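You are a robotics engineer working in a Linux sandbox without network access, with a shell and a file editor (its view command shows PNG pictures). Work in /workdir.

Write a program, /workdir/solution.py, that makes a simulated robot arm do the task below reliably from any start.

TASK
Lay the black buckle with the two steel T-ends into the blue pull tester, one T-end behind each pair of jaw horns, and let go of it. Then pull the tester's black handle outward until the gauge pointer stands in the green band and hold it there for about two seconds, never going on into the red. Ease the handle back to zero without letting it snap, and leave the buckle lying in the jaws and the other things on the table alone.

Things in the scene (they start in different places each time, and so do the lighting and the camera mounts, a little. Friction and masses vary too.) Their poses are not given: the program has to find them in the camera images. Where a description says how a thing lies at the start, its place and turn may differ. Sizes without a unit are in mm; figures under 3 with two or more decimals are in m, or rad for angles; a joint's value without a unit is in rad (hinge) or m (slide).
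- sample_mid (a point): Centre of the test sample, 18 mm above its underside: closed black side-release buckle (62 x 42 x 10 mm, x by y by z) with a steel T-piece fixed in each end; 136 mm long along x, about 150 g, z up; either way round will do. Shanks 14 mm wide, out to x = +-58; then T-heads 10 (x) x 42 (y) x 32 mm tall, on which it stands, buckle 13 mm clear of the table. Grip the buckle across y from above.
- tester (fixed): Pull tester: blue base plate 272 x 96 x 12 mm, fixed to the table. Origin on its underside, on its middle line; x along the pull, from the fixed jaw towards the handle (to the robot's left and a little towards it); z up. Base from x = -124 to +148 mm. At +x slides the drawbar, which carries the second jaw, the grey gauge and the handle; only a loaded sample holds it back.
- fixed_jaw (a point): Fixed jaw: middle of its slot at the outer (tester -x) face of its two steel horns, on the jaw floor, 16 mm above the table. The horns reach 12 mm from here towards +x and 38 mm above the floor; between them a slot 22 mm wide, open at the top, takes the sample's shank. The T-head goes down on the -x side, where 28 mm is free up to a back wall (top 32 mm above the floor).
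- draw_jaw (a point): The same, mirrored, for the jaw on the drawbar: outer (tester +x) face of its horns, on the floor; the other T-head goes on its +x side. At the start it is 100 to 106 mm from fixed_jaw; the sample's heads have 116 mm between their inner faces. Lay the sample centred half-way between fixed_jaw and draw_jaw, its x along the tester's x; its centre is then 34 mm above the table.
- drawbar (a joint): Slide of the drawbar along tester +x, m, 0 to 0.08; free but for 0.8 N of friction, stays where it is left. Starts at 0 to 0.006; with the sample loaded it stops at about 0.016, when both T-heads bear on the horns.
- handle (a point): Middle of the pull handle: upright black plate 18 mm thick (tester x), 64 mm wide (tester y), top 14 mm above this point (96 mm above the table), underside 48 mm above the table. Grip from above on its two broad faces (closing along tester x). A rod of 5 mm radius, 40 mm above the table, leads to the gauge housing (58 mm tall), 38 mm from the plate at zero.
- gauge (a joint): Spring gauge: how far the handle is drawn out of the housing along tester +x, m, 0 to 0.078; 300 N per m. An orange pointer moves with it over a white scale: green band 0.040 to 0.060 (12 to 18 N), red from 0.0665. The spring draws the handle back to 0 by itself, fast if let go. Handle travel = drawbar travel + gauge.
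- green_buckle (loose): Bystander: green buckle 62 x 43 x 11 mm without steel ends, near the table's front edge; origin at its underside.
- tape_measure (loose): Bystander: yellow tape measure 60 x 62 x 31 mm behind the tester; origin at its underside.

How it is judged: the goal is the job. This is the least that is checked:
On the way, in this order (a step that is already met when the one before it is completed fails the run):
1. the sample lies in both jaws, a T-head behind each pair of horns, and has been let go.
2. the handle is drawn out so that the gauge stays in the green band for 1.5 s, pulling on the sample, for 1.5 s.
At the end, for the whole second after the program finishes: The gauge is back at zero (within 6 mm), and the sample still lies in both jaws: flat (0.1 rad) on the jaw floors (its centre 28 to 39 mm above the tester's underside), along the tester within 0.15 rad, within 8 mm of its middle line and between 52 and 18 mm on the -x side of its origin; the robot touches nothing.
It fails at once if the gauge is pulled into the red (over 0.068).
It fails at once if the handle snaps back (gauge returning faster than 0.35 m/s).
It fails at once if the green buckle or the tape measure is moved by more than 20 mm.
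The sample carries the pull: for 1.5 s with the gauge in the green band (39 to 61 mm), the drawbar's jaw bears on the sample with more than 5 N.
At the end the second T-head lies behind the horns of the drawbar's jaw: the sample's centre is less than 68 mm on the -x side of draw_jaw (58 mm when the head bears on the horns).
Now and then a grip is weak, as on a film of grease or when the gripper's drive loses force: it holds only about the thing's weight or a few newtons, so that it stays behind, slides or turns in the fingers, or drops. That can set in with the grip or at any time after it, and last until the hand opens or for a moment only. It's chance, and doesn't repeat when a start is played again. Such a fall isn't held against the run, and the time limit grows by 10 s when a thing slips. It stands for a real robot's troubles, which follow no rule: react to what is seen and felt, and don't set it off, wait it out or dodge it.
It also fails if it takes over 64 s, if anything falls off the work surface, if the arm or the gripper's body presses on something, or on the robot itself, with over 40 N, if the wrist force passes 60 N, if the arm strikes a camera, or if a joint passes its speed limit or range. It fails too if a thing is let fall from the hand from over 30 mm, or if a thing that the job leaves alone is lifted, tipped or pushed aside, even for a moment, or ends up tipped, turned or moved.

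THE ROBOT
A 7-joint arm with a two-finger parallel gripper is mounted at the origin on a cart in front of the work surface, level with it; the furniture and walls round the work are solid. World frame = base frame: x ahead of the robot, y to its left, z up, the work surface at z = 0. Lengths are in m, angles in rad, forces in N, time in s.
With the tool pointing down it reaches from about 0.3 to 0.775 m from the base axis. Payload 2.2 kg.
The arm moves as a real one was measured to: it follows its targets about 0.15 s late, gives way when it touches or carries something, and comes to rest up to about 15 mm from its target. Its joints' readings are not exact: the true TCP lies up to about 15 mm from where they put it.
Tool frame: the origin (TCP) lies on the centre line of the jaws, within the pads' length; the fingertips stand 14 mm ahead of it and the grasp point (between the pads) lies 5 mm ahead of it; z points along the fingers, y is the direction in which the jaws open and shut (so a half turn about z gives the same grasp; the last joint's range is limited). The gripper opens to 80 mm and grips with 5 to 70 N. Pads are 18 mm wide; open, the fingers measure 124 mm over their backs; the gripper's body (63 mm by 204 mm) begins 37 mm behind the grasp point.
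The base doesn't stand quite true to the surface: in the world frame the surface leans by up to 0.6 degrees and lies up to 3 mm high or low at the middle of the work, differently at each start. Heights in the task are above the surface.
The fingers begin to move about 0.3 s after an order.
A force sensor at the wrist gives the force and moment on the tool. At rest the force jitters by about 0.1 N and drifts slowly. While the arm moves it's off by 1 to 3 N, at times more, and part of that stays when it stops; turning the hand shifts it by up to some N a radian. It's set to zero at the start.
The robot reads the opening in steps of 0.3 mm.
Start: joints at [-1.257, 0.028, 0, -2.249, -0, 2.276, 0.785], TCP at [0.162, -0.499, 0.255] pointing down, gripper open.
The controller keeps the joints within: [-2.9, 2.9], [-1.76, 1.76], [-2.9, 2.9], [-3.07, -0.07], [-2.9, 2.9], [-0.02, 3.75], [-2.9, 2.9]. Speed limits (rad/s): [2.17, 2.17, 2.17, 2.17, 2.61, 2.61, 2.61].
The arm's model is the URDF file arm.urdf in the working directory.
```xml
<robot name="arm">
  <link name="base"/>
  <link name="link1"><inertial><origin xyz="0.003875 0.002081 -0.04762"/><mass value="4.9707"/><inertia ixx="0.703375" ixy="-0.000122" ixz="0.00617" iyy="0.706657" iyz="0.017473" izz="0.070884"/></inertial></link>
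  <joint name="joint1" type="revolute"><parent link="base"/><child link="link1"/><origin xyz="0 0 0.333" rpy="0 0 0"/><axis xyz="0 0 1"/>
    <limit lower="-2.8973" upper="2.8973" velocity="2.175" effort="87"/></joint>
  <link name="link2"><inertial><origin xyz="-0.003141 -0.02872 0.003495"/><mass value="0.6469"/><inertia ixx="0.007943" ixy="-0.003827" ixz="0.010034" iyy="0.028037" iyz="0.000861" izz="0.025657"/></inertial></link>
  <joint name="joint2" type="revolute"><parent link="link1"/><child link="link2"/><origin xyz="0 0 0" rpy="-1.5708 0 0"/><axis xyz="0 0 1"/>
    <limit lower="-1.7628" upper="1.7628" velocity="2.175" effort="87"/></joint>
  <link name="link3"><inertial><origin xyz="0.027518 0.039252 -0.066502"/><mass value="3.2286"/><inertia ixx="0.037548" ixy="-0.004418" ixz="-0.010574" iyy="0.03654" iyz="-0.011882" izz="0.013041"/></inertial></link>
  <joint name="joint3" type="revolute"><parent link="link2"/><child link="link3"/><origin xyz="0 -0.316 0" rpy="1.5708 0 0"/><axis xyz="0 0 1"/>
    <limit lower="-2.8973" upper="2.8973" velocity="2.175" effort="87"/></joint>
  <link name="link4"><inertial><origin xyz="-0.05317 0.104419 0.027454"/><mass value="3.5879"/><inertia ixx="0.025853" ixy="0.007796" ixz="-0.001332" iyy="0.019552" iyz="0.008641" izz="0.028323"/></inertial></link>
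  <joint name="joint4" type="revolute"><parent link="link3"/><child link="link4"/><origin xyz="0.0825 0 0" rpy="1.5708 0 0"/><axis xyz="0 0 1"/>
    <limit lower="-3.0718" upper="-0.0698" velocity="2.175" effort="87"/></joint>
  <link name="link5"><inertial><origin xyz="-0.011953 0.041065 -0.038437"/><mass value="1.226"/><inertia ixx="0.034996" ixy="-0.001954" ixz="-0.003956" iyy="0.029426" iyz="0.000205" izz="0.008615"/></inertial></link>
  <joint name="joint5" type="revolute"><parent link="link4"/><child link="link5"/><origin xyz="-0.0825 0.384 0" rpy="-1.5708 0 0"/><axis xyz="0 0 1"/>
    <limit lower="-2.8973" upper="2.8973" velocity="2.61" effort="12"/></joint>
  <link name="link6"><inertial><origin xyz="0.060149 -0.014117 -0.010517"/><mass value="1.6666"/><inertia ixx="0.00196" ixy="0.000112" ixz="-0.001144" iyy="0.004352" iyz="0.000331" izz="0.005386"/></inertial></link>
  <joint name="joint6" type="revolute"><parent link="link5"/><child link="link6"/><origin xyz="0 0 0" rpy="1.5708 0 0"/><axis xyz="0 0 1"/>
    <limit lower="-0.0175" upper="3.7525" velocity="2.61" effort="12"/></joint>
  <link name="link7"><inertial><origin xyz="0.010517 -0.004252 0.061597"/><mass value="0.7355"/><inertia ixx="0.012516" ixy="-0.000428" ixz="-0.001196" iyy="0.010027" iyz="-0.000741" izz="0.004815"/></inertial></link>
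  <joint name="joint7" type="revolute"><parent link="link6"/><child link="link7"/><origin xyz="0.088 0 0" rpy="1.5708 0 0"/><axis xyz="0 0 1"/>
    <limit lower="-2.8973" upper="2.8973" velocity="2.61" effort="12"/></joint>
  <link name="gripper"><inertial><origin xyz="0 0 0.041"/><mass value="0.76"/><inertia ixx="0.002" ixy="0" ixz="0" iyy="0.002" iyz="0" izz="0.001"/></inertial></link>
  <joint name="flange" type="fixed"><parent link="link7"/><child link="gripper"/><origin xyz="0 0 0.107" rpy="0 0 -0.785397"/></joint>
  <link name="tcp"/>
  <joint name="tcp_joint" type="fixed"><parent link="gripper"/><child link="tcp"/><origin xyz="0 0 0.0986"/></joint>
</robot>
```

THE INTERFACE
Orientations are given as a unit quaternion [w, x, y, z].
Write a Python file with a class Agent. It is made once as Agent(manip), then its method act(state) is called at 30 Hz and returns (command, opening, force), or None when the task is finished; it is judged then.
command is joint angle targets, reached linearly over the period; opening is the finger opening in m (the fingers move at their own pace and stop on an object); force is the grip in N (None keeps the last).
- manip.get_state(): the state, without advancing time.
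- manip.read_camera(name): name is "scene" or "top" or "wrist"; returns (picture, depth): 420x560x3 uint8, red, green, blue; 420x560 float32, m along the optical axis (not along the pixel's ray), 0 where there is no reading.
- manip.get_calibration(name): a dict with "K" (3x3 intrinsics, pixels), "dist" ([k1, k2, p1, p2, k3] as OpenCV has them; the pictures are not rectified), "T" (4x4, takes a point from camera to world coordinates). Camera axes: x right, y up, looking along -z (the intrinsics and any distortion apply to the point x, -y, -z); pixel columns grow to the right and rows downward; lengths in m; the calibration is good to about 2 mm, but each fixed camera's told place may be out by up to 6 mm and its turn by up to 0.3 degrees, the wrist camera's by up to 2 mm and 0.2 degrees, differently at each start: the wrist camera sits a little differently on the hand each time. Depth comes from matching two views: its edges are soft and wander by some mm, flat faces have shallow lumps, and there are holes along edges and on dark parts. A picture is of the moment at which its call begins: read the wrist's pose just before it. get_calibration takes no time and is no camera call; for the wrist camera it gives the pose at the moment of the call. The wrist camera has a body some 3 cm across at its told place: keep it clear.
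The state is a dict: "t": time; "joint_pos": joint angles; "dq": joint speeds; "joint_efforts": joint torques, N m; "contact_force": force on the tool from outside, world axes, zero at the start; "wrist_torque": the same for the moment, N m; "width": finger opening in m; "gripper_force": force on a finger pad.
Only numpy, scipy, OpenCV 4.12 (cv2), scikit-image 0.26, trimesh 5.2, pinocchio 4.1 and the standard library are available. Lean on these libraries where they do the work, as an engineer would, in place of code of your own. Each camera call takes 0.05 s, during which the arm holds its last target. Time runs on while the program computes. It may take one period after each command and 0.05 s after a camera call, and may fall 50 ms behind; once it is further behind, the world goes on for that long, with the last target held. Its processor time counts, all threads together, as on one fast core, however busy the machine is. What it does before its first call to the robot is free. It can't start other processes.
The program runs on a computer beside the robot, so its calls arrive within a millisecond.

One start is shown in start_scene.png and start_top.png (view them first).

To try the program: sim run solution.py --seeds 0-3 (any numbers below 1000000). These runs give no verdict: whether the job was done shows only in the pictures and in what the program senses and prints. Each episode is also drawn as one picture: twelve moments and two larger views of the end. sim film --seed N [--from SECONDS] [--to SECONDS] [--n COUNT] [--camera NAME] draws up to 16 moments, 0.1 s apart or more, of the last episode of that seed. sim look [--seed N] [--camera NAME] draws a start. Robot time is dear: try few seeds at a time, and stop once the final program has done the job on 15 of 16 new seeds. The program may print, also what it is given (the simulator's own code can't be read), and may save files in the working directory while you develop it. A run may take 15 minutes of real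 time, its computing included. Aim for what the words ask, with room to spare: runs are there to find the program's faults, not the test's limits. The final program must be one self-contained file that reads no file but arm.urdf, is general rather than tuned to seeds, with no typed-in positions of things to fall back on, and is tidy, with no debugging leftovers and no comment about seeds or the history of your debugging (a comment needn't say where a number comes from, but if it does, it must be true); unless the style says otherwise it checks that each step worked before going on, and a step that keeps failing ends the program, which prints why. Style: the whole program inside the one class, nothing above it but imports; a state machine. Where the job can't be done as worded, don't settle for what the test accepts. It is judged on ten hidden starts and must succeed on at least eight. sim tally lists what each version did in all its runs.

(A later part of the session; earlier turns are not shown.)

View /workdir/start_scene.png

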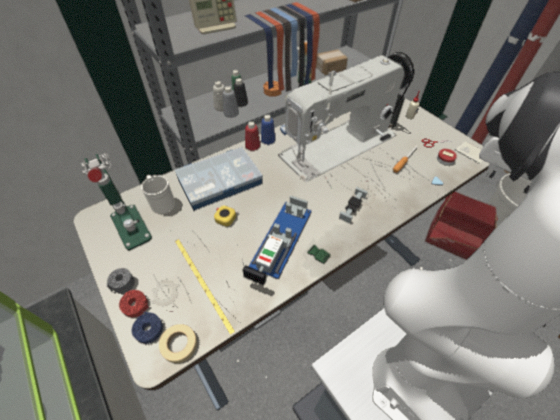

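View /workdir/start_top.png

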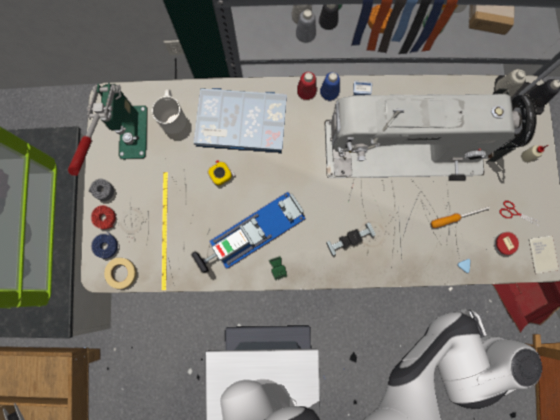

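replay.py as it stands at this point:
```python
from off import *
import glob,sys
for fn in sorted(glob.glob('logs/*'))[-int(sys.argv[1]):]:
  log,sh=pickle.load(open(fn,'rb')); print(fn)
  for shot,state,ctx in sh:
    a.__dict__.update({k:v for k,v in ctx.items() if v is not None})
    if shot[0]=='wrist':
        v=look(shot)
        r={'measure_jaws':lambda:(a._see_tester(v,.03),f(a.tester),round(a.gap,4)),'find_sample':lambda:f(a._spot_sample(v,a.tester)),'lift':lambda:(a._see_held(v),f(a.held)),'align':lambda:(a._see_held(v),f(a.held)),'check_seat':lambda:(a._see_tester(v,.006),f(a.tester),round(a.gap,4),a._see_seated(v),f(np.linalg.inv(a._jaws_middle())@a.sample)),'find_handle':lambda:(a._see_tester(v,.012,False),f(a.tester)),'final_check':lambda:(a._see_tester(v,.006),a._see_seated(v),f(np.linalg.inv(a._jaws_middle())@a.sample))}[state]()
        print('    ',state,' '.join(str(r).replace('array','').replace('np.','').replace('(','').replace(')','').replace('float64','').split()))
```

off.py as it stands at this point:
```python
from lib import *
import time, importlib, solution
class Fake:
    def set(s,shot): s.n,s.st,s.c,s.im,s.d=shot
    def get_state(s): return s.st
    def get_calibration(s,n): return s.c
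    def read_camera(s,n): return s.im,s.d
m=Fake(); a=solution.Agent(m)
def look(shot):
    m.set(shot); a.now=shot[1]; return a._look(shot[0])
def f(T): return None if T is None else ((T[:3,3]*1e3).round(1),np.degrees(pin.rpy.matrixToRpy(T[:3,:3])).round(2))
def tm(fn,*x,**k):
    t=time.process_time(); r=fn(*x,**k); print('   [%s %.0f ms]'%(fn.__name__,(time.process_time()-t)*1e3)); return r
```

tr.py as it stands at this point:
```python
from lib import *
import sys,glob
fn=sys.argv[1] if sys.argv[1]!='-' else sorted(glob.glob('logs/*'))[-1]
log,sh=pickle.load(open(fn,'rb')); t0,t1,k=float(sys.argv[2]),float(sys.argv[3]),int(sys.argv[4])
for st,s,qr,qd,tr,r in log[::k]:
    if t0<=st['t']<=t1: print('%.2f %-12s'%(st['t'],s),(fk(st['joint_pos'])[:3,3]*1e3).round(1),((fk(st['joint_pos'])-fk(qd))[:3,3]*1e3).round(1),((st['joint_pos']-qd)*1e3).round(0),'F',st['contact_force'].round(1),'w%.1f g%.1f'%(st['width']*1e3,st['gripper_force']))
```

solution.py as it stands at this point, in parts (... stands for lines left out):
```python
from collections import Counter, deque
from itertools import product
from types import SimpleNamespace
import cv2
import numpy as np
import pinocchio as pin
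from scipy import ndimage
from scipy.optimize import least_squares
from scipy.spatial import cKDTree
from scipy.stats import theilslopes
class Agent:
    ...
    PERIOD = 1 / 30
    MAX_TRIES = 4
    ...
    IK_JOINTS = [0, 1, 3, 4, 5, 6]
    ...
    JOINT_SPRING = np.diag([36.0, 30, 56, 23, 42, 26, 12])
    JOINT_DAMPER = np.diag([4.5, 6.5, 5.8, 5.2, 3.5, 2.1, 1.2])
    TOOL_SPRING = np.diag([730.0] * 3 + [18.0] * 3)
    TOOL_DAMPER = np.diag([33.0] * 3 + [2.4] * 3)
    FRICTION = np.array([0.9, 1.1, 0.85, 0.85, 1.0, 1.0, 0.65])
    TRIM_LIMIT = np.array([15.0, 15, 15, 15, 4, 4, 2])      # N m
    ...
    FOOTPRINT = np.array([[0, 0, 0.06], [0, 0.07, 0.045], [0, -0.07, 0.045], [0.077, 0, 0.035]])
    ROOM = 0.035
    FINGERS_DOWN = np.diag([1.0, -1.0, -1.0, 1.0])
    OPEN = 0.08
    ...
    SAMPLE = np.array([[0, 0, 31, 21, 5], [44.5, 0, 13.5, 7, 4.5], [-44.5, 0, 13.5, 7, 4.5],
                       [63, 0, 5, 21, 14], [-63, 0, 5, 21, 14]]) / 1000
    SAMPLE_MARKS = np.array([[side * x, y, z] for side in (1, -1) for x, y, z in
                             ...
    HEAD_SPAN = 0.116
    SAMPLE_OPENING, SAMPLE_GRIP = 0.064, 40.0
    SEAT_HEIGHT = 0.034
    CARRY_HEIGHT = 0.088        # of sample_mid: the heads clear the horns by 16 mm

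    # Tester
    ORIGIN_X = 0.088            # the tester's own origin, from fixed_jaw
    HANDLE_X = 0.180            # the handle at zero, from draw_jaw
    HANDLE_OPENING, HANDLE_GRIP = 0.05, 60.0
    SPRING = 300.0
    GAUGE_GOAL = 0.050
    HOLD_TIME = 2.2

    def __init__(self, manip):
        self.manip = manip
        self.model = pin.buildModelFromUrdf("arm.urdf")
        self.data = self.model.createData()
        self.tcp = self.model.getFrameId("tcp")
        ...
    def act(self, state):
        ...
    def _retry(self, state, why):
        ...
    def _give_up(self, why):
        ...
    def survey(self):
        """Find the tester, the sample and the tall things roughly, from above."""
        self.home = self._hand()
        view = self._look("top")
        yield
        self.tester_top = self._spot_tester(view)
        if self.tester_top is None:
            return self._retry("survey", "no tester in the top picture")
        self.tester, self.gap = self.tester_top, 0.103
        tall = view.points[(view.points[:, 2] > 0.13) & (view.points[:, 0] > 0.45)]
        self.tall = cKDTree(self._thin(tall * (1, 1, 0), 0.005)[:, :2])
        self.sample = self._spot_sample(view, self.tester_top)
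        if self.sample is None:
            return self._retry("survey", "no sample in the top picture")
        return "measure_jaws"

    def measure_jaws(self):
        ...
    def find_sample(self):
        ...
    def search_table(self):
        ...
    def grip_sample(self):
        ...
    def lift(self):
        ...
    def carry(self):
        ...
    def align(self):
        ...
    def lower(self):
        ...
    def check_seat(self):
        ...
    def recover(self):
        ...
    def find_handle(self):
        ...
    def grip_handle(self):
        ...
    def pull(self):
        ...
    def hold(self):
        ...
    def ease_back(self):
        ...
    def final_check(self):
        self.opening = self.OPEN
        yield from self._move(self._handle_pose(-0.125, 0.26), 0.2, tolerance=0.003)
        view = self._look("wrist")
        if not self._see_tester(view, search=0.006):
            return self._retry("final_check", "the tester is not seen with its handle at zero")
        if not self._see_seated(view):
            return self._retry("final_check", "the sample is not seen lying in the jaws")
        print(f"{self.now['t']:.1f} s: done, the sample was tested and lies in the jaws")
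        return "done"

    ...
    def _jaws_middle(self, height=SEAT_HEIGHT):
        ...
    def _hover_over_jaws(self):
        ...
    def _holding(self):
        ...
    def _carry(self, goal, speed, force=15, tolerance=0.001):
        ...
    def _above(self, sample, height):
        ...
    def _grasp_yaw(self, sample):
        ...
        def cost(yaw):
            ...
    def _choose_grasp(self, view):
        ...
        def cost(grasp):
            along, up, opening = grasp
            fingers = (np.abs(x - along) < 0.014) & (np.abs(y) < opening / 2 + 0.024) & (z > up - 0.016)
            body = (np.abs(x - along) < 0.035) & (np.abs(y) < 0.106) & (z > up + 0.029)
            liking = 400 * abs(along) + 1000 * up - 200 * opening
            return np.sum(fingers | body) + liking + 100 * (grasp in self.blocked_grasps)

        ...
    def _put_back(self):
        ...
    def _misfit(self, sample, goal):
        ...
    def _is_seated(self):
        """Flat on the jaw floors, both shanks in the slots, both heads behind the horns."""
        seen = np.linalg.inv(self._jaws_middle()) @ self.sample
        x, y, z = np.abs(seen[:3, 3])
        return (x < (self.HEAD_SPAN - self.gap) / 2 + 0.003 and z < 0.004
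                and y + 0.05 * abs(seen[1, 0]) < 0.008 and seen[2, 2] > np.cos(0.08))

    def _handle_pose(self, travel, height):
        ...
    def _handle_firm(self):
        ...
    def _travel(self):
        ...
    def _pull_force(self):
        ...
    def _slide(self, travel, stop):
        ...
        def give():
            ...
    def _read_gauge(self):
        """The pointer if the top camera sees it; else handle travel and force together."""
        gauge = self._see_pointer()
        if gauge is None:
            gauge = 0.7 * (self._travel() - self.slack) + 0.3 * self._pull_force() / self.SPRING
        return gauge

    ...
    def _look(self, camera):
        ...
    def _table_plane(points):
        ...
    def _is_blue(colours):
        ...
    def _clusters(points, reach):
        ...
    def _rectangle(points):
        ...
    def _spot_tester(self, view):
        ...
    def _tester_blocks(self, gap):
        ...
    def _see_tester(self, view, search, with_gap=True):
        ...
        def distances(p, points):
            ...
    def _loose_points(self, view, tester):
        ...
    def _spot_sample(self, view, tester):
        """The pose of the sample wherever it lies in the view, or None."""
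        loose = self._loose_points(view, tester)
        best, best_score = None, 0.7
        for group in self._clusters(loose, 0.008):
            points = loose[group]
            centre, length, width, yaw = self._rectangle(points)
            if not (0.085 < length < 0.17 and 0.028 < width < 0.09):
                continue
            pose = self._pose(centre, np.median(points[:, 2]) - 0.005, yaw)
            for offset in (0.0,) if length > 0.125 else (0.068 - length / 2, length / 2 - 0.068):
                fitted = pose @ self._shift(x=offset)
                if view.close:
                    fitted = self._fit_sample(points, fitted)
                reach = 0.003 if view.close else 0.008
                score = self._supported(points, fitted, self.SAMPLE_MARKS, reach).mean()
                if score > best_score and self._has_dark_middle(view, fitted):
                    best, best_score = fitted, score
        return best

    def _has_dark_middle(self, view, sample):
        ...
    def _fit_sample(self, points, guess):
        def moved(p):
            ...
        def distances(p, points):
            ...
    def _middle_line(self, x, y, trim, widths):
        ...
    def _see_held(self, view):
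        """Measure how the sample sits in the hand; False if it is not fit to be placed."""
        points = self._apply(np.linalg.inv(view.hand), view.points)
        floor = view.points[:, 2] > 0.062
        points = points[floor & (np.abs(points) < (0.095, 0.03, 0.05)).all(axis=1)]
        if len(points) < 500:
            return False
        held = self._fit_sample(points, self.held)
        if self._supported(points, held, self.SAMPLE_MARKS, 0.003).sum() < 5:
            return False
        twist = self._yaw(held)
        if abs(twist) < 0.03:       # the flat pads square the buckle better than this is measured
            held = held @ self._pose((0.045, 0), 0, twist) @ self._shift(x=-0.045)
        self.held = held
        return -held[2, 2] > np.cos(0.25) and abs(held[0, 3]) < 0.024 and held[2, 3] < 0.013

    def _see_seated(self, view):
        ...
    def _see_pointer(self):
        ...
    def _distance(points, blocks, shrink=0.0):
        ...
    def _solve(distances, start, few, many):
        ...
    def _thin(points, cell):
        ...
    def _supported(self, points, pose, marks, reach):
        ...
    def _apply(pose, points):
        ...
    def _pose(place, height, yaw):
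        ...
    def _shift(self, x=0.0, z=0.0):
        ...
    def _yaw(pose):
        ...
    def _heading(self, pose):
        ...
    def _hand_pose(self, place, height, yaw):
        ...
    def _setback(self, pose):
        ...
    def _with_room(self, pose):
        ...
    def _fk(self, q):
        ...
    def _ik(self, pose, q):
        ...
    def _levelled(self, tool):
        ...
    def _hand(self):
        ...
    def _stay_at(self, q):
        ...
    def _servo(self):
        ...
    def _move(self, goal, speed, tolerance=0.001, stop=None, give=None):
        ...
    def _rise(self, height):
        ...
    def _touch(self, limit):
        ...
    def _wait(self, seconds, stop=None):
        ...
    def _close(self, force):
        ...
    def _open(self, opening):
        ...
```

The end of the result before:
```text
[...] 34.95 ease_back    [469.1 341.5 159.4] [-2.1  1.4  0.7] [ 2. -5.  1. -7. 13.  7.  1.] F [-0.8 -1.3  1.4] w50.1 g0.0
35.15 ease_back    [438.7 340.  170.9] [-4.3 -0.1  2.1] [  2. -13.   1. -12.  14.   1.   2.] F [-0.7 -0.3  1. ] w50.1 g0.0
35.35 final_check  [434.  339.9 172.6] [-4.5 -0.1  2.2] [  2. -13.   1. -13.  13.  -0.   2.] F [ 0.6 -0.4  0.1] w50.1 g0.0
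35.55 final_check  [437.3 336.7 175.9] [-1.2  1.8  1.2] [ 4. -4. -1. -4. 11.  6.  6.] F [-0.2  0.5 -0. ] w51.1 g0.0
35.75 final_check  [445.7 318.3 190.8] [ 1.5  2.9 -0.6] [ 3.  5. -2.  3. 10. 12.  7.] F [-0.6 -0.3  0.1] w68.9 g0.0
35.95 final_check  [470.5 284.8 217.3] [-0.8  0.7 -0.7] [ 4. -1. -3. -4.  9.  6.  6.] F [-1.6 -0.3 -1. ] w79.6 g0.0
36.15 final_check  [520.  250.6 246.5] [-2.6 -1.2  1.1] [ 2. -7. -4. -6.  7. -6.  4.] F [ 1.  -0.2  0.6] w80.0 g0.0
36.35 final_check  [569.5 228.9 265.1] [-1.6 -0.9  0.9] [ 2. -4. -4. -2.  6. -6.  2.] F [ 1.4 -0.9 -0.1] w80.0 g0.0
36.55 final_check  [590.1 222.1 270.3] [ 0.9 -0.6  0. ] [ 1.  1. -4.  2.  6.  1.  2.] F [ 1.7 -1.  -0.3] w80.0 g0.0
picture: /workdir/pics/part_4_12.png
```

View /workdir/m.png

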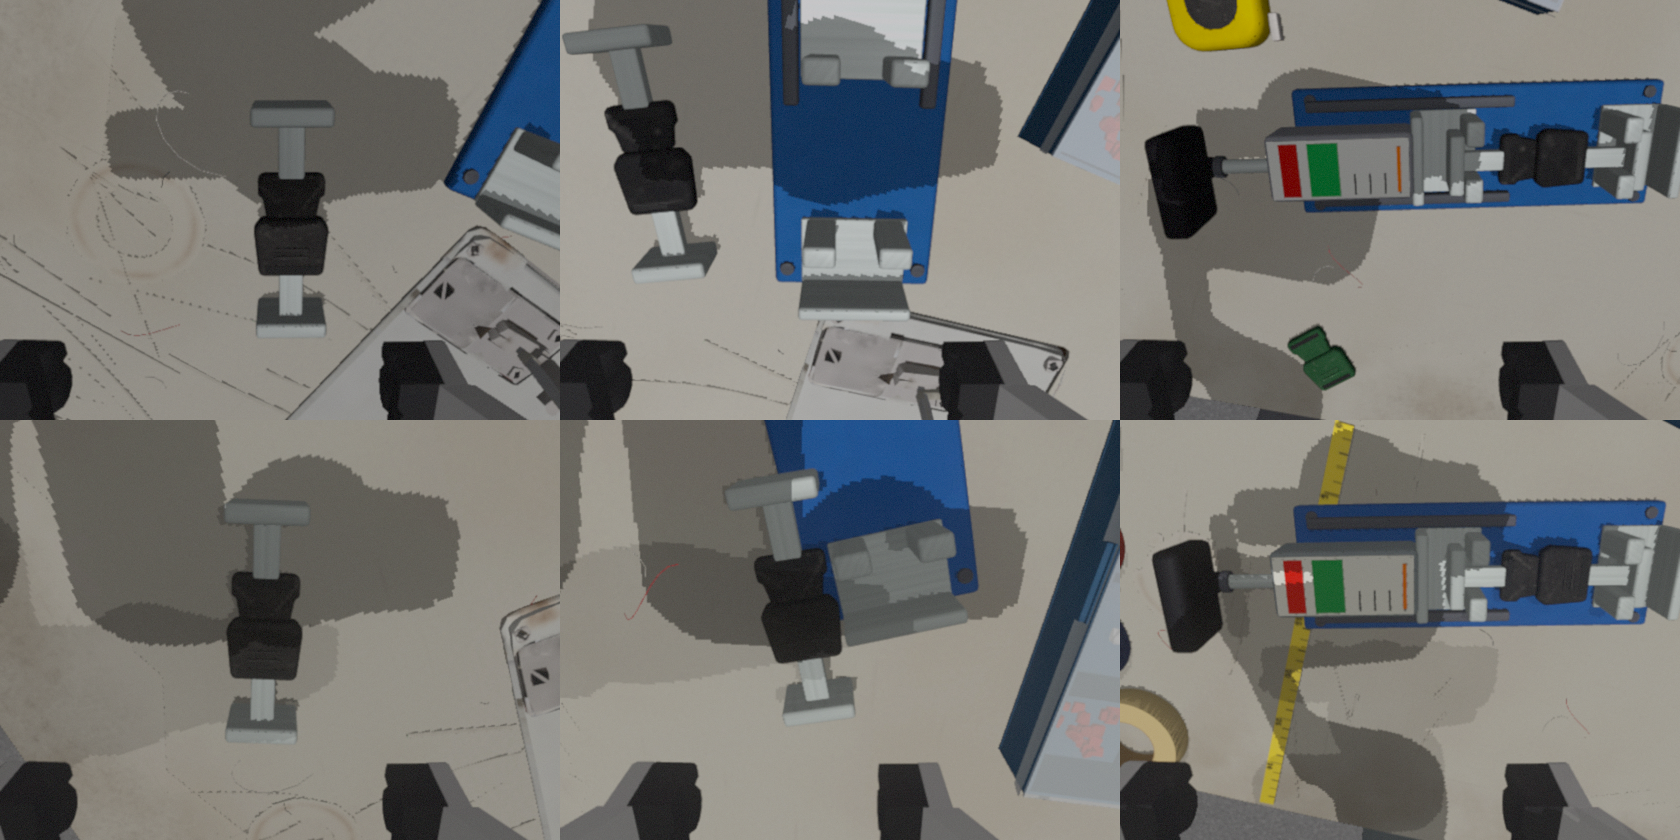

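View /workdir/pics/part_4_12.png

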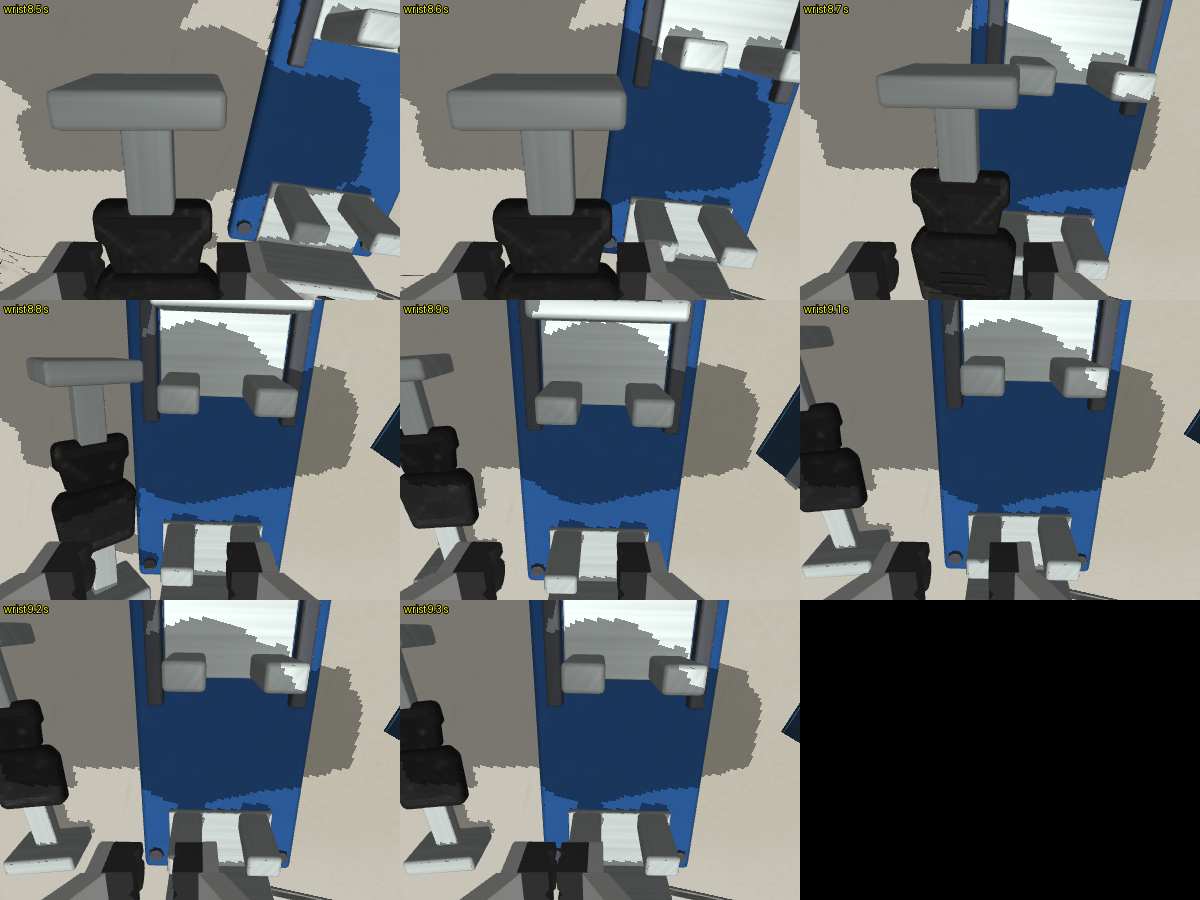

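```bash
cd /workdir; python3 - <<'E'
s=open('solution.py').read()
def rep(a,b):
    global s
    assert s.count(a)==1,a
    s=s.replace(a,b)
def between(a,b,new):
    global s
    i=s.index(a); j=s.index(b,i); s=s[:i]+new+s[j:]
rep('''        self.tall = cKDTree(self._thin(tall * (1, 1, 0), 0.005)[:, :2])
''','''        tall = np.vstack([tall[:0], *(tall[group] for group in self._clusters(tall, 0.015))])
        self.tall = cKDTree(self._thin(tall * (1, 1, 0), 0.005)[:, :2])
''')
between("        twist = self._yaw(held)","        return -held",'''        # The flat pads square the buckle better than its one visible end can be measured.
        seen_at = self._apply(np.linalg.inv(held), points)[:, 0].mean()
        self.held = held @ self._pose((seen_at, 0), 0, self._yaw(held)) @ self._shift(x=-seen_at)
''')
rep("if self._supported(points, held, self.SAMPLE_MARKS, 0.003).sum() < 5:","if self._supported(points, held, self.SAMPLE_MARKS, 0.004).sum() < 5 or abs(self._yaw(held)) > 0.08:")
rep("(np.abs(y) < 0.106) & (z > up + 0.029)","(np.abs(y) < 0.106) & (np.abs(z - up - 0.064) < 0.035)")
rep("reach = 0.003 if view.close else 0.008","reach = 0.004 if view.close else 0.008")
rep("+ 0.003 and z < 0.004","+ 0.003 and z < 0.0055")
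between('        """The pointer if the top camera','    # ----','''        """The pointer, if it is seen and believable; else handle travel and force together."""
        felt = 0.7 * (self._travel() - self.slack) + 0.3 * self._pull_force() / self.SPRING
        seen = self._see_pointer()
        return seen if seen is not None and abs(seen - felt) < 0.008 else felt

''')
rep("> 19.5))","> 19))")
rep("HOLD_TIME = 2.2","HOLD_TIME = 2.0")
rep('''        print(f"{self.now['t']:.1f} s: done,''','''        if self.sample[2, 3] < self.SEAT_HEIGHT - 0.0025:
            print("the sample lies low: it seems to be upside down, which the hand cannot put right")
        print(f"{self.now['t']:.1f} s: done,''')
open('solution.py','w').write(s)
E
OMP_NUM_THREADS=1 python3 replay.py 3 | grep  "lift\|align\|logs"
python3 - <<'E'
from off import *
log,sh=pickle.load(open('logs/1799218767_2029.pkl','rb')); v=look(sh[0][0]); t=v.points[(v.points[:,2]>.13)&(v.points[:,0]>.45)]
print(t[(t[:,0]<.6)&(t[:,1]>0)][:8]); print([(len(g),t[g].min(0),t[g].max(0)) for g in a._clusters(t,.015)])
E
cat > inj2.txt <<'E'

Logged = Agent
class Agent(Logged):
    """dev only: weakens the grip on the handle for a moment"""
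    fired = None
    def act(s, st):
        r = super().act(st)
        if r is None: return r
        if s.fired is None and s.state == 'hold': s.fired = st['t']; print('inject at', st['t'])
        if s.fired is not None and st['t'] < s.fired + .8: return r[0], r[1], 5.0
        return r
E
cat solution.py wrap.txt inj2.txt > dev_h.py; sim run dev_h.py --seeds 14;  python3 tr.py - 19 29 3
```

```text
logs/1799218631_1981.pkl
     lift True_, [0.2, 1.3, 2.3], [179.8 , -0.37, 0. ]
     lift True_, [-21.1, 1.1, 3.5], [179.72, -0.65, -0. ]
     align True_, [-21.1, 1.3, 3.6], [179.63, -0.6 , -0. ]
     align True_, [-21.1, 1.1, 3.6], [179.69, -0.59, -0. ]
     align True_, [-21.1, 1.3, 3.6], [179.57, -0.61, -0. ]
     align True_, [-21.1, 1.1, 3.5], [179.65, -0.68, -0. ]
     lift True_, [0.5, 1.3, 2.7], [179.92, -0.19, 0. ]
     align True_, [0.5, 1.3, 2.7], [179.87, -0.23, 0. ]
logs/1799218718_2008.pkl
     lift True_, [-2.5, 0.5, 3.6], [179.69, 0.99, -0. ]
     lift True_, [6.3, 0.5, 8.5], [179.8 , 1.12, -0. ]
     align True_, [6.4, 0.4, 8.6], [179.78, 1.08, -0. ]
logs/1799218767_2029.pkl
     lift True_, [1.2, 1.3, 3.3], [-179.72, 0.89, 0. ]
     lift True_, [-6.4, 1. , 11.2], [179.93, 0.75, -0. ]
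     align True_, [-6.4, 1.1, 11.2], [179.91, 0.77, 0. ]
[[0.5992 0.38   0.4229]
 [0.5984 0.3766 0.4257]
 [0.5993 0.3761 0.4219]
 [0.5995 0.3703 0.4202]
 [0.5975 0.3826 0.4218]
 [0.5967 0.3793 0.4244]
 [0.5967 0.3771 0.4243]
 [0.5971 0.3759 0.4222]]
[(700, array([0.5787, 0.3546, 0.1617]), array([0.7711, 0.4582, 0.4308])), (5319, array([ 0.6528, -0.5034,  0.1327]), array([ 0.802 , -0.1985,  0.3374]))]
seed 14: ran (45.54 s, 0.11 s of it while the program computed)
  peaks (forces smoothed over 0.04 s; joint_speed as a share of its limit): {'wrist_N': 15.41, 'joint_speed': 0.66}
  printed:
    inject at 21.4167
    25.8 s: the gauge was not held in the green band; going on with check_seat
    44.1 s: done, the sample was tested and lies in the jaws
    | survey@0.0 | measure_jaws@0.1 | find_sample@2.5 | grip_sample@4.0 | lift@6.7 held(True [1.4 0.9 2.1] [ 0.  -0.3  0. ] w42.0 mis331.1) | carry@7.5 held(True [1.5 0.8 2.1] [ 0.1 -0.3  0. ] w42.0 mis1.5) | lower@9.4 | check_seat@11.8 seat(True [0.8 0.5 0.1] [-0.3 -0.3  0.1] gap101.4) | find_handle@13.2 | grip_handle@15.4 | pull@17.7 gauge(46.2 kin48.6 F14.2) | hold@21.4 | ease_back@21.5 | check_seat@25.8 seat(True [-0.2  0.5  0. ] [ 0.2 -0.3  0.1] gap116.3) | find_handle@28.0 | grip_handle@30.1 | pull@32.6 gauge(45.7 kin48.2 F14.0) gauge(48.7 kin51.1 F14.7) | hold@36.6 gauge(49.7 kin52.6 F15.3) | ease_back@38.6 | final_check@43.2 seat(True [ 0.5 -1.7  0.1] [ 0.1 -0.4 -0.2] gap116.1) | done@44.1
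    logs/1799218918_2109.pkl
seed 14 drawn, picture: /workdir/pics/film_21_14.png
1 run
19.05 pull         [468.  242.1  88.6] [ 1.2 -1.4 -0.7] [-4.  2.  0.  1.  2.  2. -8.] F [ 2.1 -3.7 -1.1] w17.8 g59.9
19.15 pull         [466.4 245.   88.6] [ 1.9 -2.5 -0.7] [ -7.   3.   0.   1.   2.   2. -10.] F [ 1.8 -4.2 -0.6] w17.8 g59.9
19.25 pull         [464.6 248.1  88.6] [ 2.4 -3.4 -0.7] [ -8.   3.   0.   1.   1.   3. -11.] F [ 3.2 -5.5 -1. ] w17.8 g60.0
19.35 pull         [462.7 251.5  88.6] [ 2.8 -3.9 -0.7] [-10.   3.   0.   1.   0.   3. -11.] F [ 3.1 -6.4 -1.4] w17.8 g60.0
19.45 pull         [460.9 254.7  88.6] [ 3.1 -4.3 -0.7] [-11.   3.   0.   1.  -1.   3. -11.] F [ 4.  -7.2 -1. ] w17.8 g60.0
19.55 pull         [459.2 257.7  88.5] [ 3.3 -4.7 -0.8] [-11.   3.   0.   1.  -2.   3. -11.] F [ 3.9 -8.  -1.3] w17.8 g60.0
19.65 pull         [457.7 260.4  88.5] [ 3.5 -5.  -0.8] [-12.   3.   0.   1.  -2.   3. -11.] F [ 4.4 -8.8 -1.9] w17.8 g60.0
19.75 pull         [456.3 262.8  88.5] [ 3.6 -5.2 -0.8] [-12.   3.   0.   1.  -3.   3. -11.] F [ 5.5 -9.1 -2.8] w17.8 g60.0
19.85 pull         [455.1 264.8  88.5] [ 3.6 -5.3 -0.8] [-12.   2.  -0.   1.  -3.   4. -10.] F [ 6.1 -9.6 -3.3] w17.8 g60.1
19.95 pull         [454.1 266.5  88.5] [ 3.6 -5.2 -0.8] [-11.   2.  -1.   0.  -3.   4. -10.] F [ 7.  -9.7 -3.6] w17.8 g60.1
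20.05 pull         [453.3 267.9  88.5] [ 3.5 -5.  -0.7] [-10.   2.  -2.   0.  -3.   4.  -9.] F [ 7.8 -9.5 -4.4] w17.8 g60.1
20.15 pull         [452.7 269.   88.5] [ 3.2 -4.6 -0.6] [-9.  2. -2.  0. -3.  4. -8.] F [ 8.4 -9.9 -4.9] w17.8 g60.1
20.25 pull         [452.2 269.8  88.5] [ 2.9 -4.2 -0.4] [-7.  1. -2.  0. -3.  3. -7.] F [  9.  -10.1  -4.9] w17.8 g60.1
20.35 pull         [451.8 270.4  88.5] [ 2.6 -3.7 -0.1] [-6.  1. -2. -0. -3.  3. -6.] F [  9.2 -10.1  -4.1] w17.8 g60.1
20.45 pull         [451.5 270.9  88.5] [ 2.3 -3.2  0.1] [-5.  0. -2. -0. -3.  2. -5.] F [ 9.5 -9.9 -4.1] w17.8 g60.1
20.55 pull         [451.2 271.3  88.5] [ 2.1 -2.8  0.2] [-4. -0. -2. -0. -3.  2. -4.] F [ 10. -10.  -4.] w17.8 g60.1
20.65 pull         [451.  271.7  88.4] [ 1.9 -2.4  0.3] [-3. -1. -2. -0. -3.  1. -4.] F [ 10.2 -10.1  -3.8] w17.8 g60.1
20.75 pull         [450.8 272.   88.4] [ 1.7 -2.2  0.5] [-3. -1. -2. -0. -3.  1. -3.] F [ 10.1 -10.   -3.7] w17.8 g60.1
20.85 pull         [450.8 272.1  88.4] [ 1.5 -2.   0.6] [-2. -1. -2. -1. -3.  1. -3.] F [  9.8 -10.1  -3.3] w17.8 g60.1
20.95 pull         [450.7 272.3  88.4] [ 1.4 -1.8  0.6] [-2. -1. -2. -1. -3.  1. -2.] F [  9.7 -10.3  -3.3] w17.8 g60.1
21.05 pull         [450.5 272.5  88.4] [ 1.3 -1.6  0.7] [-1. -1. -2. -1. -3.  1. -2.] F [  9.8 -10.4  -2.8] w17.8 g60.1
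21.15 pull         [450.4 272.8  88.4] [ 1.1 -1.4  0.7] [-1. -1. -2. -1. -3.  1. -1.] F [  9.8 -10.4  -2.9] w17.8 g60.1
21.25 pull         [450.3 272.9  88.4] [ 1.  -1.2  0.7] [-0. -1. -2. -1. -3.  1. -1.] F [  9.8 -10.5  -2.7] w17.8 g60.1
21.35 pull         [450.2 273.1  88.4] [ 1.  -1.1  0.7] [-0. -1. -2. -1. -3.  1. -1.] F [  9.9 -10.6  -2.6] w17.8 g60.1
21.50 ease_back    [450.  273.5  88.4] [ 0.8 -0.7  0.7] [ 1. -1. -2. -0. -3.  1.  2.] F [ 8.9 -8.1 -3.1] w33.9 g5.2
21.60 ease_back    [448.8 276.3  88.3] [-0.5  2.2  0.5] [ 7. -0. -2.  1. -3.  1. 12.] F [ 6.4 -7.1 -0.8] w55.1 g4.9
21.70 ease_back    [447.7 278.1  88.3] [-1.6  4.   0.6] [11. -1. -2.  1. -3.  1. 17.] F [ 7.3 -7.1 -1.2] w52.8 g5.0
21.80 ease_back    [447.9 277.7  88.3] [-1.6  4.   0.6] [11. -1. -3.  1. -3.  1. 17.] F [ 8.  -7.  -1.8] w54.4 g5.0
21.90 ease_back    [449.  276.1  88.3] [-1.   3.1  0.6] [10. -0. -3.  1. -3.  1. 19.] F [ 7.4 -7.  -1.4] w50.7 g5.0
22.00 ease_back    [450.7 273.3  88.3] [-0.1  1.7  0.6] [ 6. -0. -3.  1. -3.  1. 20.] F [ 5.8 -8.3  0.5] w44.4 g5.0
22.10 ease_back    [452.4 270.5  88.3] [0.5 0.8 0.6] [ 4. -0. -3.  1. -3.  1. 21.] F [ 3.5 -9.7  2.3] w37.6 g5.0
22.20 ease_back    [453.9 267.7  88.2] [0.6 0.6 0.6] [ 4. -0. -3.  1. -4.  0. 22.] F [ 1.8 -9.5  5.1] w31.6 g4.9
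22.30 ease_back    [455.6 264.3  88.4] [0.4 0.3 0.6] [ 4. -1. -3.  1. -4.  0. 21.] F [  3.3 -10.2   3.4] w17.8 g59.7
22.40 ease_back    [457.6 260.6  88.4] [0.5 0.1 0.3] [ 3.  0. -3.  1. -4.  1. 15.] F [ 3.7 -8.   1.9] w17.8 g59.4
22.50 ease_back    [459.5 257.4  88.5] [0.1 0.7 0.3] [ 5. -0. -3.  1. -2.  1. 14.] F [ 2.8 -7.5  1.7] w17.8 g59.4
22.60 ease_back    [461.  254.6  88.5] [-0.6  1.9  0.3] [ 7. -0. -3.  0.  2.  1. 13.] F [ 3.6 -6.5  1.8] w17.8 g59.3
22.70 ease_back    [462.7 251.6  88.5] [-1.3  3.   0.3] [ 9. -0. -3.  0.  3.  0. 13.] F [ 4. -5.  2.] w17.8 g59.3
22.80 ease_back    [464.4 248.5  88.5] [-1.8  3.7  0.4] [11. -1. -3. -0.  4.  0. 13.] F [ 4.2 -3.8  0.9] w17.8 g59.3
22.90 ease_back    [466.1 245.5  88.6] [-2.1  4.2  0.4] [12. -1. -3. -0.  5.  0. 14.] F [ 3.5 -2.4 -0.3] w17.8 g59.3
23.00 ease_back    [467.6 242.8  88.6] [-2.3  4.6  0.5] [13. -1. -3. -1.  5.  1. 14.] F [ 4.  -1.1 -1.4] w17.8 g59.3
23.10 ease_back    [468.9 240.6  88.7] [-2.6  5.   0.5] [13. -2. -3. -1.  6.  1. 14.] F [ 3.3 -0.4 -1. ] w17.8 g59.3
23.20 ease_back    [469.8 238.9  88.7] [-2.7  5.3  0.5] [13. -2. -2. -1.  6.  1. 14.] F [ 2.7 -0.3 -1.3] w17.8 g59.3
23.30 ease_back    [470.6 237.6  88.7] [-2.8  5.3  0.5] [12. -2. -1. -1.  5.  1. 14.] F [ 2.5 -0.3 -1.1] w17.8 g59.3
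23.40 ease_back    [471.2 236.6  88.7] [-2.6  5.   0.5] [11. -2. -0. -1.  5.  1. 13.] F [ 2.4 -0.3 -0.9] w17.8 g59.3
23.50 ease_back    [471.6 235.9  88.7] [-2.4  4.7  0.5] [ 9. -2.  0. -1.  5.  1. 12.] F [ 2.1  0.3 -0.8] w17.8 g59.3
23.60 ease_back    [471.9 235.3  88.7] [-2.1  4.1  0.5] [ 8. -2.  1. -1.  5.  1. 11.] F [ 2.6  0.4 -1. ] w17.8 g59.3
23.70 ease_back    [472.2 234.8  88.7] [-1.8  3.6  0.5] [ 6. -2.  1. -1.  5.  1.  9.] F [ 2.3  0.6 -0.8] w17.8 g59.3
23.80 ease_back    [472.5 234.3  88.7] [-1.5  3.1  0.5] [ 5. -2.  1. -1.  5.  1.  8.] F [ 1.8  0.7 -0.5] w17.8 g59.2
23.90 ease_back    [472.7 233.9  88.7] [-1.3  2.7  0.5] [ 4. -2.  1. -1.  5.  1.  7.] F [ 2.   0.8 -0.2] w17.8 g59.2
24.00 ease_back    [472.9 233.6  88.7] [-1.1  2.4  0.5] [ 3. -2.  1. -1.  5.  1.  6.] F [ 1.7  0.8 -0.5] w17.8 g59.2
24.10 ease_back    [473.  233.3  88.7] [-1.   2.1  0.5] [ 3. -1.  1. -1.  5.  1.  5.] F [ 1.8  1.  -0.4] w17.8 g59.2
24.20 ease_back    [473.2 233.1  88.7] [-0.8  1.9  0.5] [ 2. -1.  1. -1.  5.  1.  4.] F [ 1.7  1.3 -0.4] w17.8 g59.2
24.30 ease_back    [473.3 232.8  88.7] [-0.7  1.6  0.5] [ 2. -1.  1. -1.  5.  1.  4.] F [ 1.6  1.  -0.2] w17.8 g59.2
24.40 ease_back    [473.4 232.7  88.7] [-0.6  1.5  0.5] [ 2. -1.  1. -1.  5.  1.  3.] F [ 1.5  1.2 -0. ] w17.8 g59.2
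24.50 ease_back    [473.5 232.5  88.7] [-0.5  1.3  0.5] [ 1. -1.  1. -1.  5.  1.  3.] F [ 1.5  1.3 -0. ] w17.8 g59.2
24.60 ease_back    [473.5 232.4  88.7] [-0.5  1.2  0.5] [ 1. -1.  1. -1.  5.  1.  2.] F [1.5 1.2 0.1] w17.8 g59.2
24.70 ease_back    [473.6 232.3  88.7] [-0.4  1.1  0.5] [ 1. -1.  1. -1.  5.  1.  2.] F [1.5 1.1 0.1] w17.8 g59.2
24.80 ease_back    [473.7 232.2  88.7] [-0.4  1.   0.5] [ 0. -1.  1. -1.  5.  1.  2.] F [1.5 1.3 0.3] w17.8 g59.2
24.90 ease_back    [473.6 232.1  88.5] [-0.4  0.9  0.3] [ 0. -1.  1. -1.  5.  1. -2.] F [0.1 0.3 0.3] w21.2 g0.0
25.00 ease_back    [473.4 231.8  87.7] [-0.6  0.6 -0.4] [-0.  0.  2. -1.  5.  1. -7.] F [0.4 0.6 0.3] w30.2 g0.0
25.10 ease_back    [473.2 231.5  87.2] [-0.8  0.3 -0.9] [-1.  1.  2. -1.  5.  1. -9.] F [ 0.2  0.4 -0.3] w40.0 g0.0
25.20 ease_back    [473.2 231.5  87.2] [-0.8  0.3 -1. ] [ -1.   2.   2.  -1.   5.   1. -10.] F [ 0.1  0.3 -0.1] w48.4 g0.0
25.30 ease_back    [473.5 231.6  87.7] [-0.5  0.4 -1.2] [-1.  3.  2. -0.  5.  3. -9.] F [ 0.   0.3 -1.3] w49.7 g0.0
25.40 ease_back    [475.1 232.4  95.1] [ 1.1  1.2 -2.3] [-1.  8.  2.  2.  3. 11. -7.] F [ 0.3 -0.6 -3.4] w50.1 g0.0
25.50 ease_back    [476.4 232.9 112.3] [ 2.6  1.6 -3.5] [-2. 13.  2.  6. -2. 16. -3.] F [ 0.3 -1.  -2.8] w50.1 g0.0
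25.60 ease_back    [476.4 232.8 135.1] [ 2.9  1.4 -3.5] [-3. 13.  3.  6. -6. 14. -1.] F [ 0.3  0.1 -0.6] w50.1 g0.0
25.70 ease_back    [475.  232.  154.9] [ 1.7  0.5 -2.2] [-3.  8.  3.  4. -9.  7.  1.] F [0.4 0.6 1.4] w50.1 g0.0
25.80 check_seat   [473.8 231.4 165.4] [ 0.5 -0.  -0.1] [ -4.   1.   4.   2. -10.  -0.   1.] F [-0.1  0.3  1.4] w50.1 g0.0
25.90 check_seat   [473.5 231.4 167.4] [ 0.3 -0.1  1.1] [-4. -2.  4.  1. -9. -3.  1.] F [0.3 0.3 0. ] w50.1 g0.0
26.00 check_seat   [473.5 231.4 167.4] [0.  0.4 1.1] [-3. -2.  4.  1. -8. -3.  2.] F [-0.1  0.4 -0.6] w50.1 g0.0
26.10 check_seat   [474.  230.3 167.4] [-0.4  0.9  1.1] [-2. -2.  4.  1. -6. -3.  4.] F [-0.1  0.3  0. ] w51.1 g0.0
26.20 check_seat   [475.8 226.5 167.4] [-0.7  0.6  1.1] [-2. -3.  4. -0. -4. -3.  4.] F [ 0.1  1.  -0.2] w59.1 g0.0
26.30 check_seat   [478.6 220.3 166.9] [-1.2  0.2  0.6] [-2. -3.  4. -3. -3. -2.  5.] F [ 1.2  0.8 -0.3] w68.9 g0.0
26.40 check_seat   [482.9 211.9 166.3] [-1.7  0.1  0. ] [-2. -3.  4. -4. -3. -0.  5.] F [0.1 1.5 0.3] w78.0 g0.0
26.50 check_seat   [489.  201.5 166.2] [-1.8  0.4 -0.1] [-2. -3.  4. -5. -2.  1.  5.] F [-0.4  0.3 -0.5] w79.6 g0.0
26.60 check_seat   [496.5 188.9 166.2] [-1.7  0.6 -0.1] [-2. -3.  4. -4. -2.  1.  5.] F [1.1 2.6 0.4] w80.0 g0.0
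26.70 check_seat   [505.1 174.2 166.3] [-1.7  0.8  0. ] [-2. -3.  4. -4. -1.  0.  4.] F [ 0.2  0.7 -0.6] w80.0 g0.0
26.80 check_seat   [514.4 158.1 166.4] [-1.8  0.8  0.1] [-2. -3.  4. -4. -0. -0.  3.] F [-0.9 -0.5 -0.2] w80.0 g0.0
26.90 check_seat   [524.3 140.9 166.3] [-1.8  0.8  0. ] [-2. -3.  4. -4. -0. -1.  2.] F [-0.1 -1.2  0.7] w80.0 g0.0
27.00 check_seat   [534.4 123.5 166.2] [-1.9  0.9 -0.1] [-2. -3.  4. -4.  0. -2.  1.] F [-1.   0.2 -1.2] w80.0 g0.0
27.10 check_seat   [544.3 106.4 166.1] [-2.   1.1 -0.2] [-1. -3.  4. -4.  1. -2. -0.] F [ 0.5 -1.   0.6] w80.0 g0.0
27.20 check_seat   [553.9  90.1 166.1] [-2.   1.4 -0.3] [-1. -3.  4. -4.  1. -3. -1.] F [ 0.3 -0.5 -0.2] w80.0 g0.0
27.30 check_seat   [562.7  74.9 166. ] [-2.   1.5 -0.3] [-1. -2.  4. -4.  1. -3. -2.] F [ 1.3 -0.8  1.1] w80.0 g0.0
27.40 check_seat   [570.6  61.1 165.9] [-2.   1.3 -0.4] [-2. -2.  4. -3.  1. -3. -3.] F [ 1.1  0.  -0.8] w80.0 g0.0
27.50 check_seat   [577.4  49.  165.8] [-1.8  0.6 -0.5] [-3. -2.  4. -3.  0. -3. -4.] F [0.8 0.6 0.1] w80.0 g0.0
27.60 check_seat   [582.7  39.4 165.8] [-1.7  0.  -0.5] [-4. -2.  4. -3.  1. -3. -6.] F [2.  0.8 0. ] w80.0 g0.0
27.70 check_seat   [586.7  32.5 165.8] [-1.6 -0.2 -0.5] [-4. -2.  4. -3.  1. -3. -7.] F [0.9 0.4 0.1] w80.0 g0.0
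27.80 check_seat   [589.2  28.2 165.8] [-1.5 -0.2 -0.5] [-4. -2.  4. -3.  1. -2. -7.] F [-0.7  0.4 -0.6] w80.0 g0.0
27.90 check_seat   [590.6  26.  165.8] [-1.5 -0.2 -0.5] [-4. -2.  4. -3.  1. -2. -6.] F [-0.1  0.6 -0.4] w80.0 g0.0
28.05 find_handle  [591.2  25.3 166. ] [-1.3 -0.2 -0.3] [-4. -2.  4. -3.  1. -1. -5.] F [ 0.1  0.1 -0.1] w80.0 g0.0
28.15 find_handle  [591.3  25.3 166. ] [-1.3 -0.1 -0.3] [-4. -2.  4. -3.  1. -1. -4.] F [-0.1  0.3 -0.2] w80.0 g0.0
28.25 find_handle  [591.3  25.3 166. ] [-1.1 -0.4 -0.3] [-5. -1.  4. -2.  1. -1. -7.] F [-0.1  0.4 -0.2] w80.0 g0.0
28.35 find_handle  [591.1  26.8 166. ] [-0.3 -0.5 -0.5] [-5.  1.  4.  1.  1. -2. -9.] F [-0.2  0.2  0.5] w80.0 g0.0
28.45 find_handle  [589.5  31.1 165.3] [-0.   0.4 -1.3] [ -4.   4.   4.   3.   2.  -3. -10.] F [ 0.4 -0.4 -0.6] w80.0 g0.0
28.55 find_handle  [586.   37.3 164.9] [-0.3  1.3 -2.1] [-2.  6.  4.  4.  2. -5. -9.] F [-0.1 -0.5 -0.9] w80.0 g0.0
28.65 find_handle  [581.6  45.4 165.4] [-0.3  1.7 -2.1] [ -2.   6.   4.   5.   3.  -6. -10.] F [-0.2 -0.7  0.3] w80.0 g0.0
28.75 find_handle  [576.   55.2 166.5] [-0.2  1.6 -1.6] [ -2.   5.   4.   4.   5.  -6. -10.] F [ 0.8  0.6 -0.4] w80.0 g0.0
28.85 find_handle  [569.1  66.7 167.6] [-0.3  1.3 -1.3] [ -3.   4.   4.   4.   6.  -5. -11.] F [ 1.  -0.4  0.2] w80.0 g0.0
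28.95 find_handle  [561.3  79.9 168.7] [-0.4  1.1 -1.1] [ -3.   3.   4.   3.   6.  -4. -11.] F [-1.4 -0.5 -0.3] w80.0 g0.0
```

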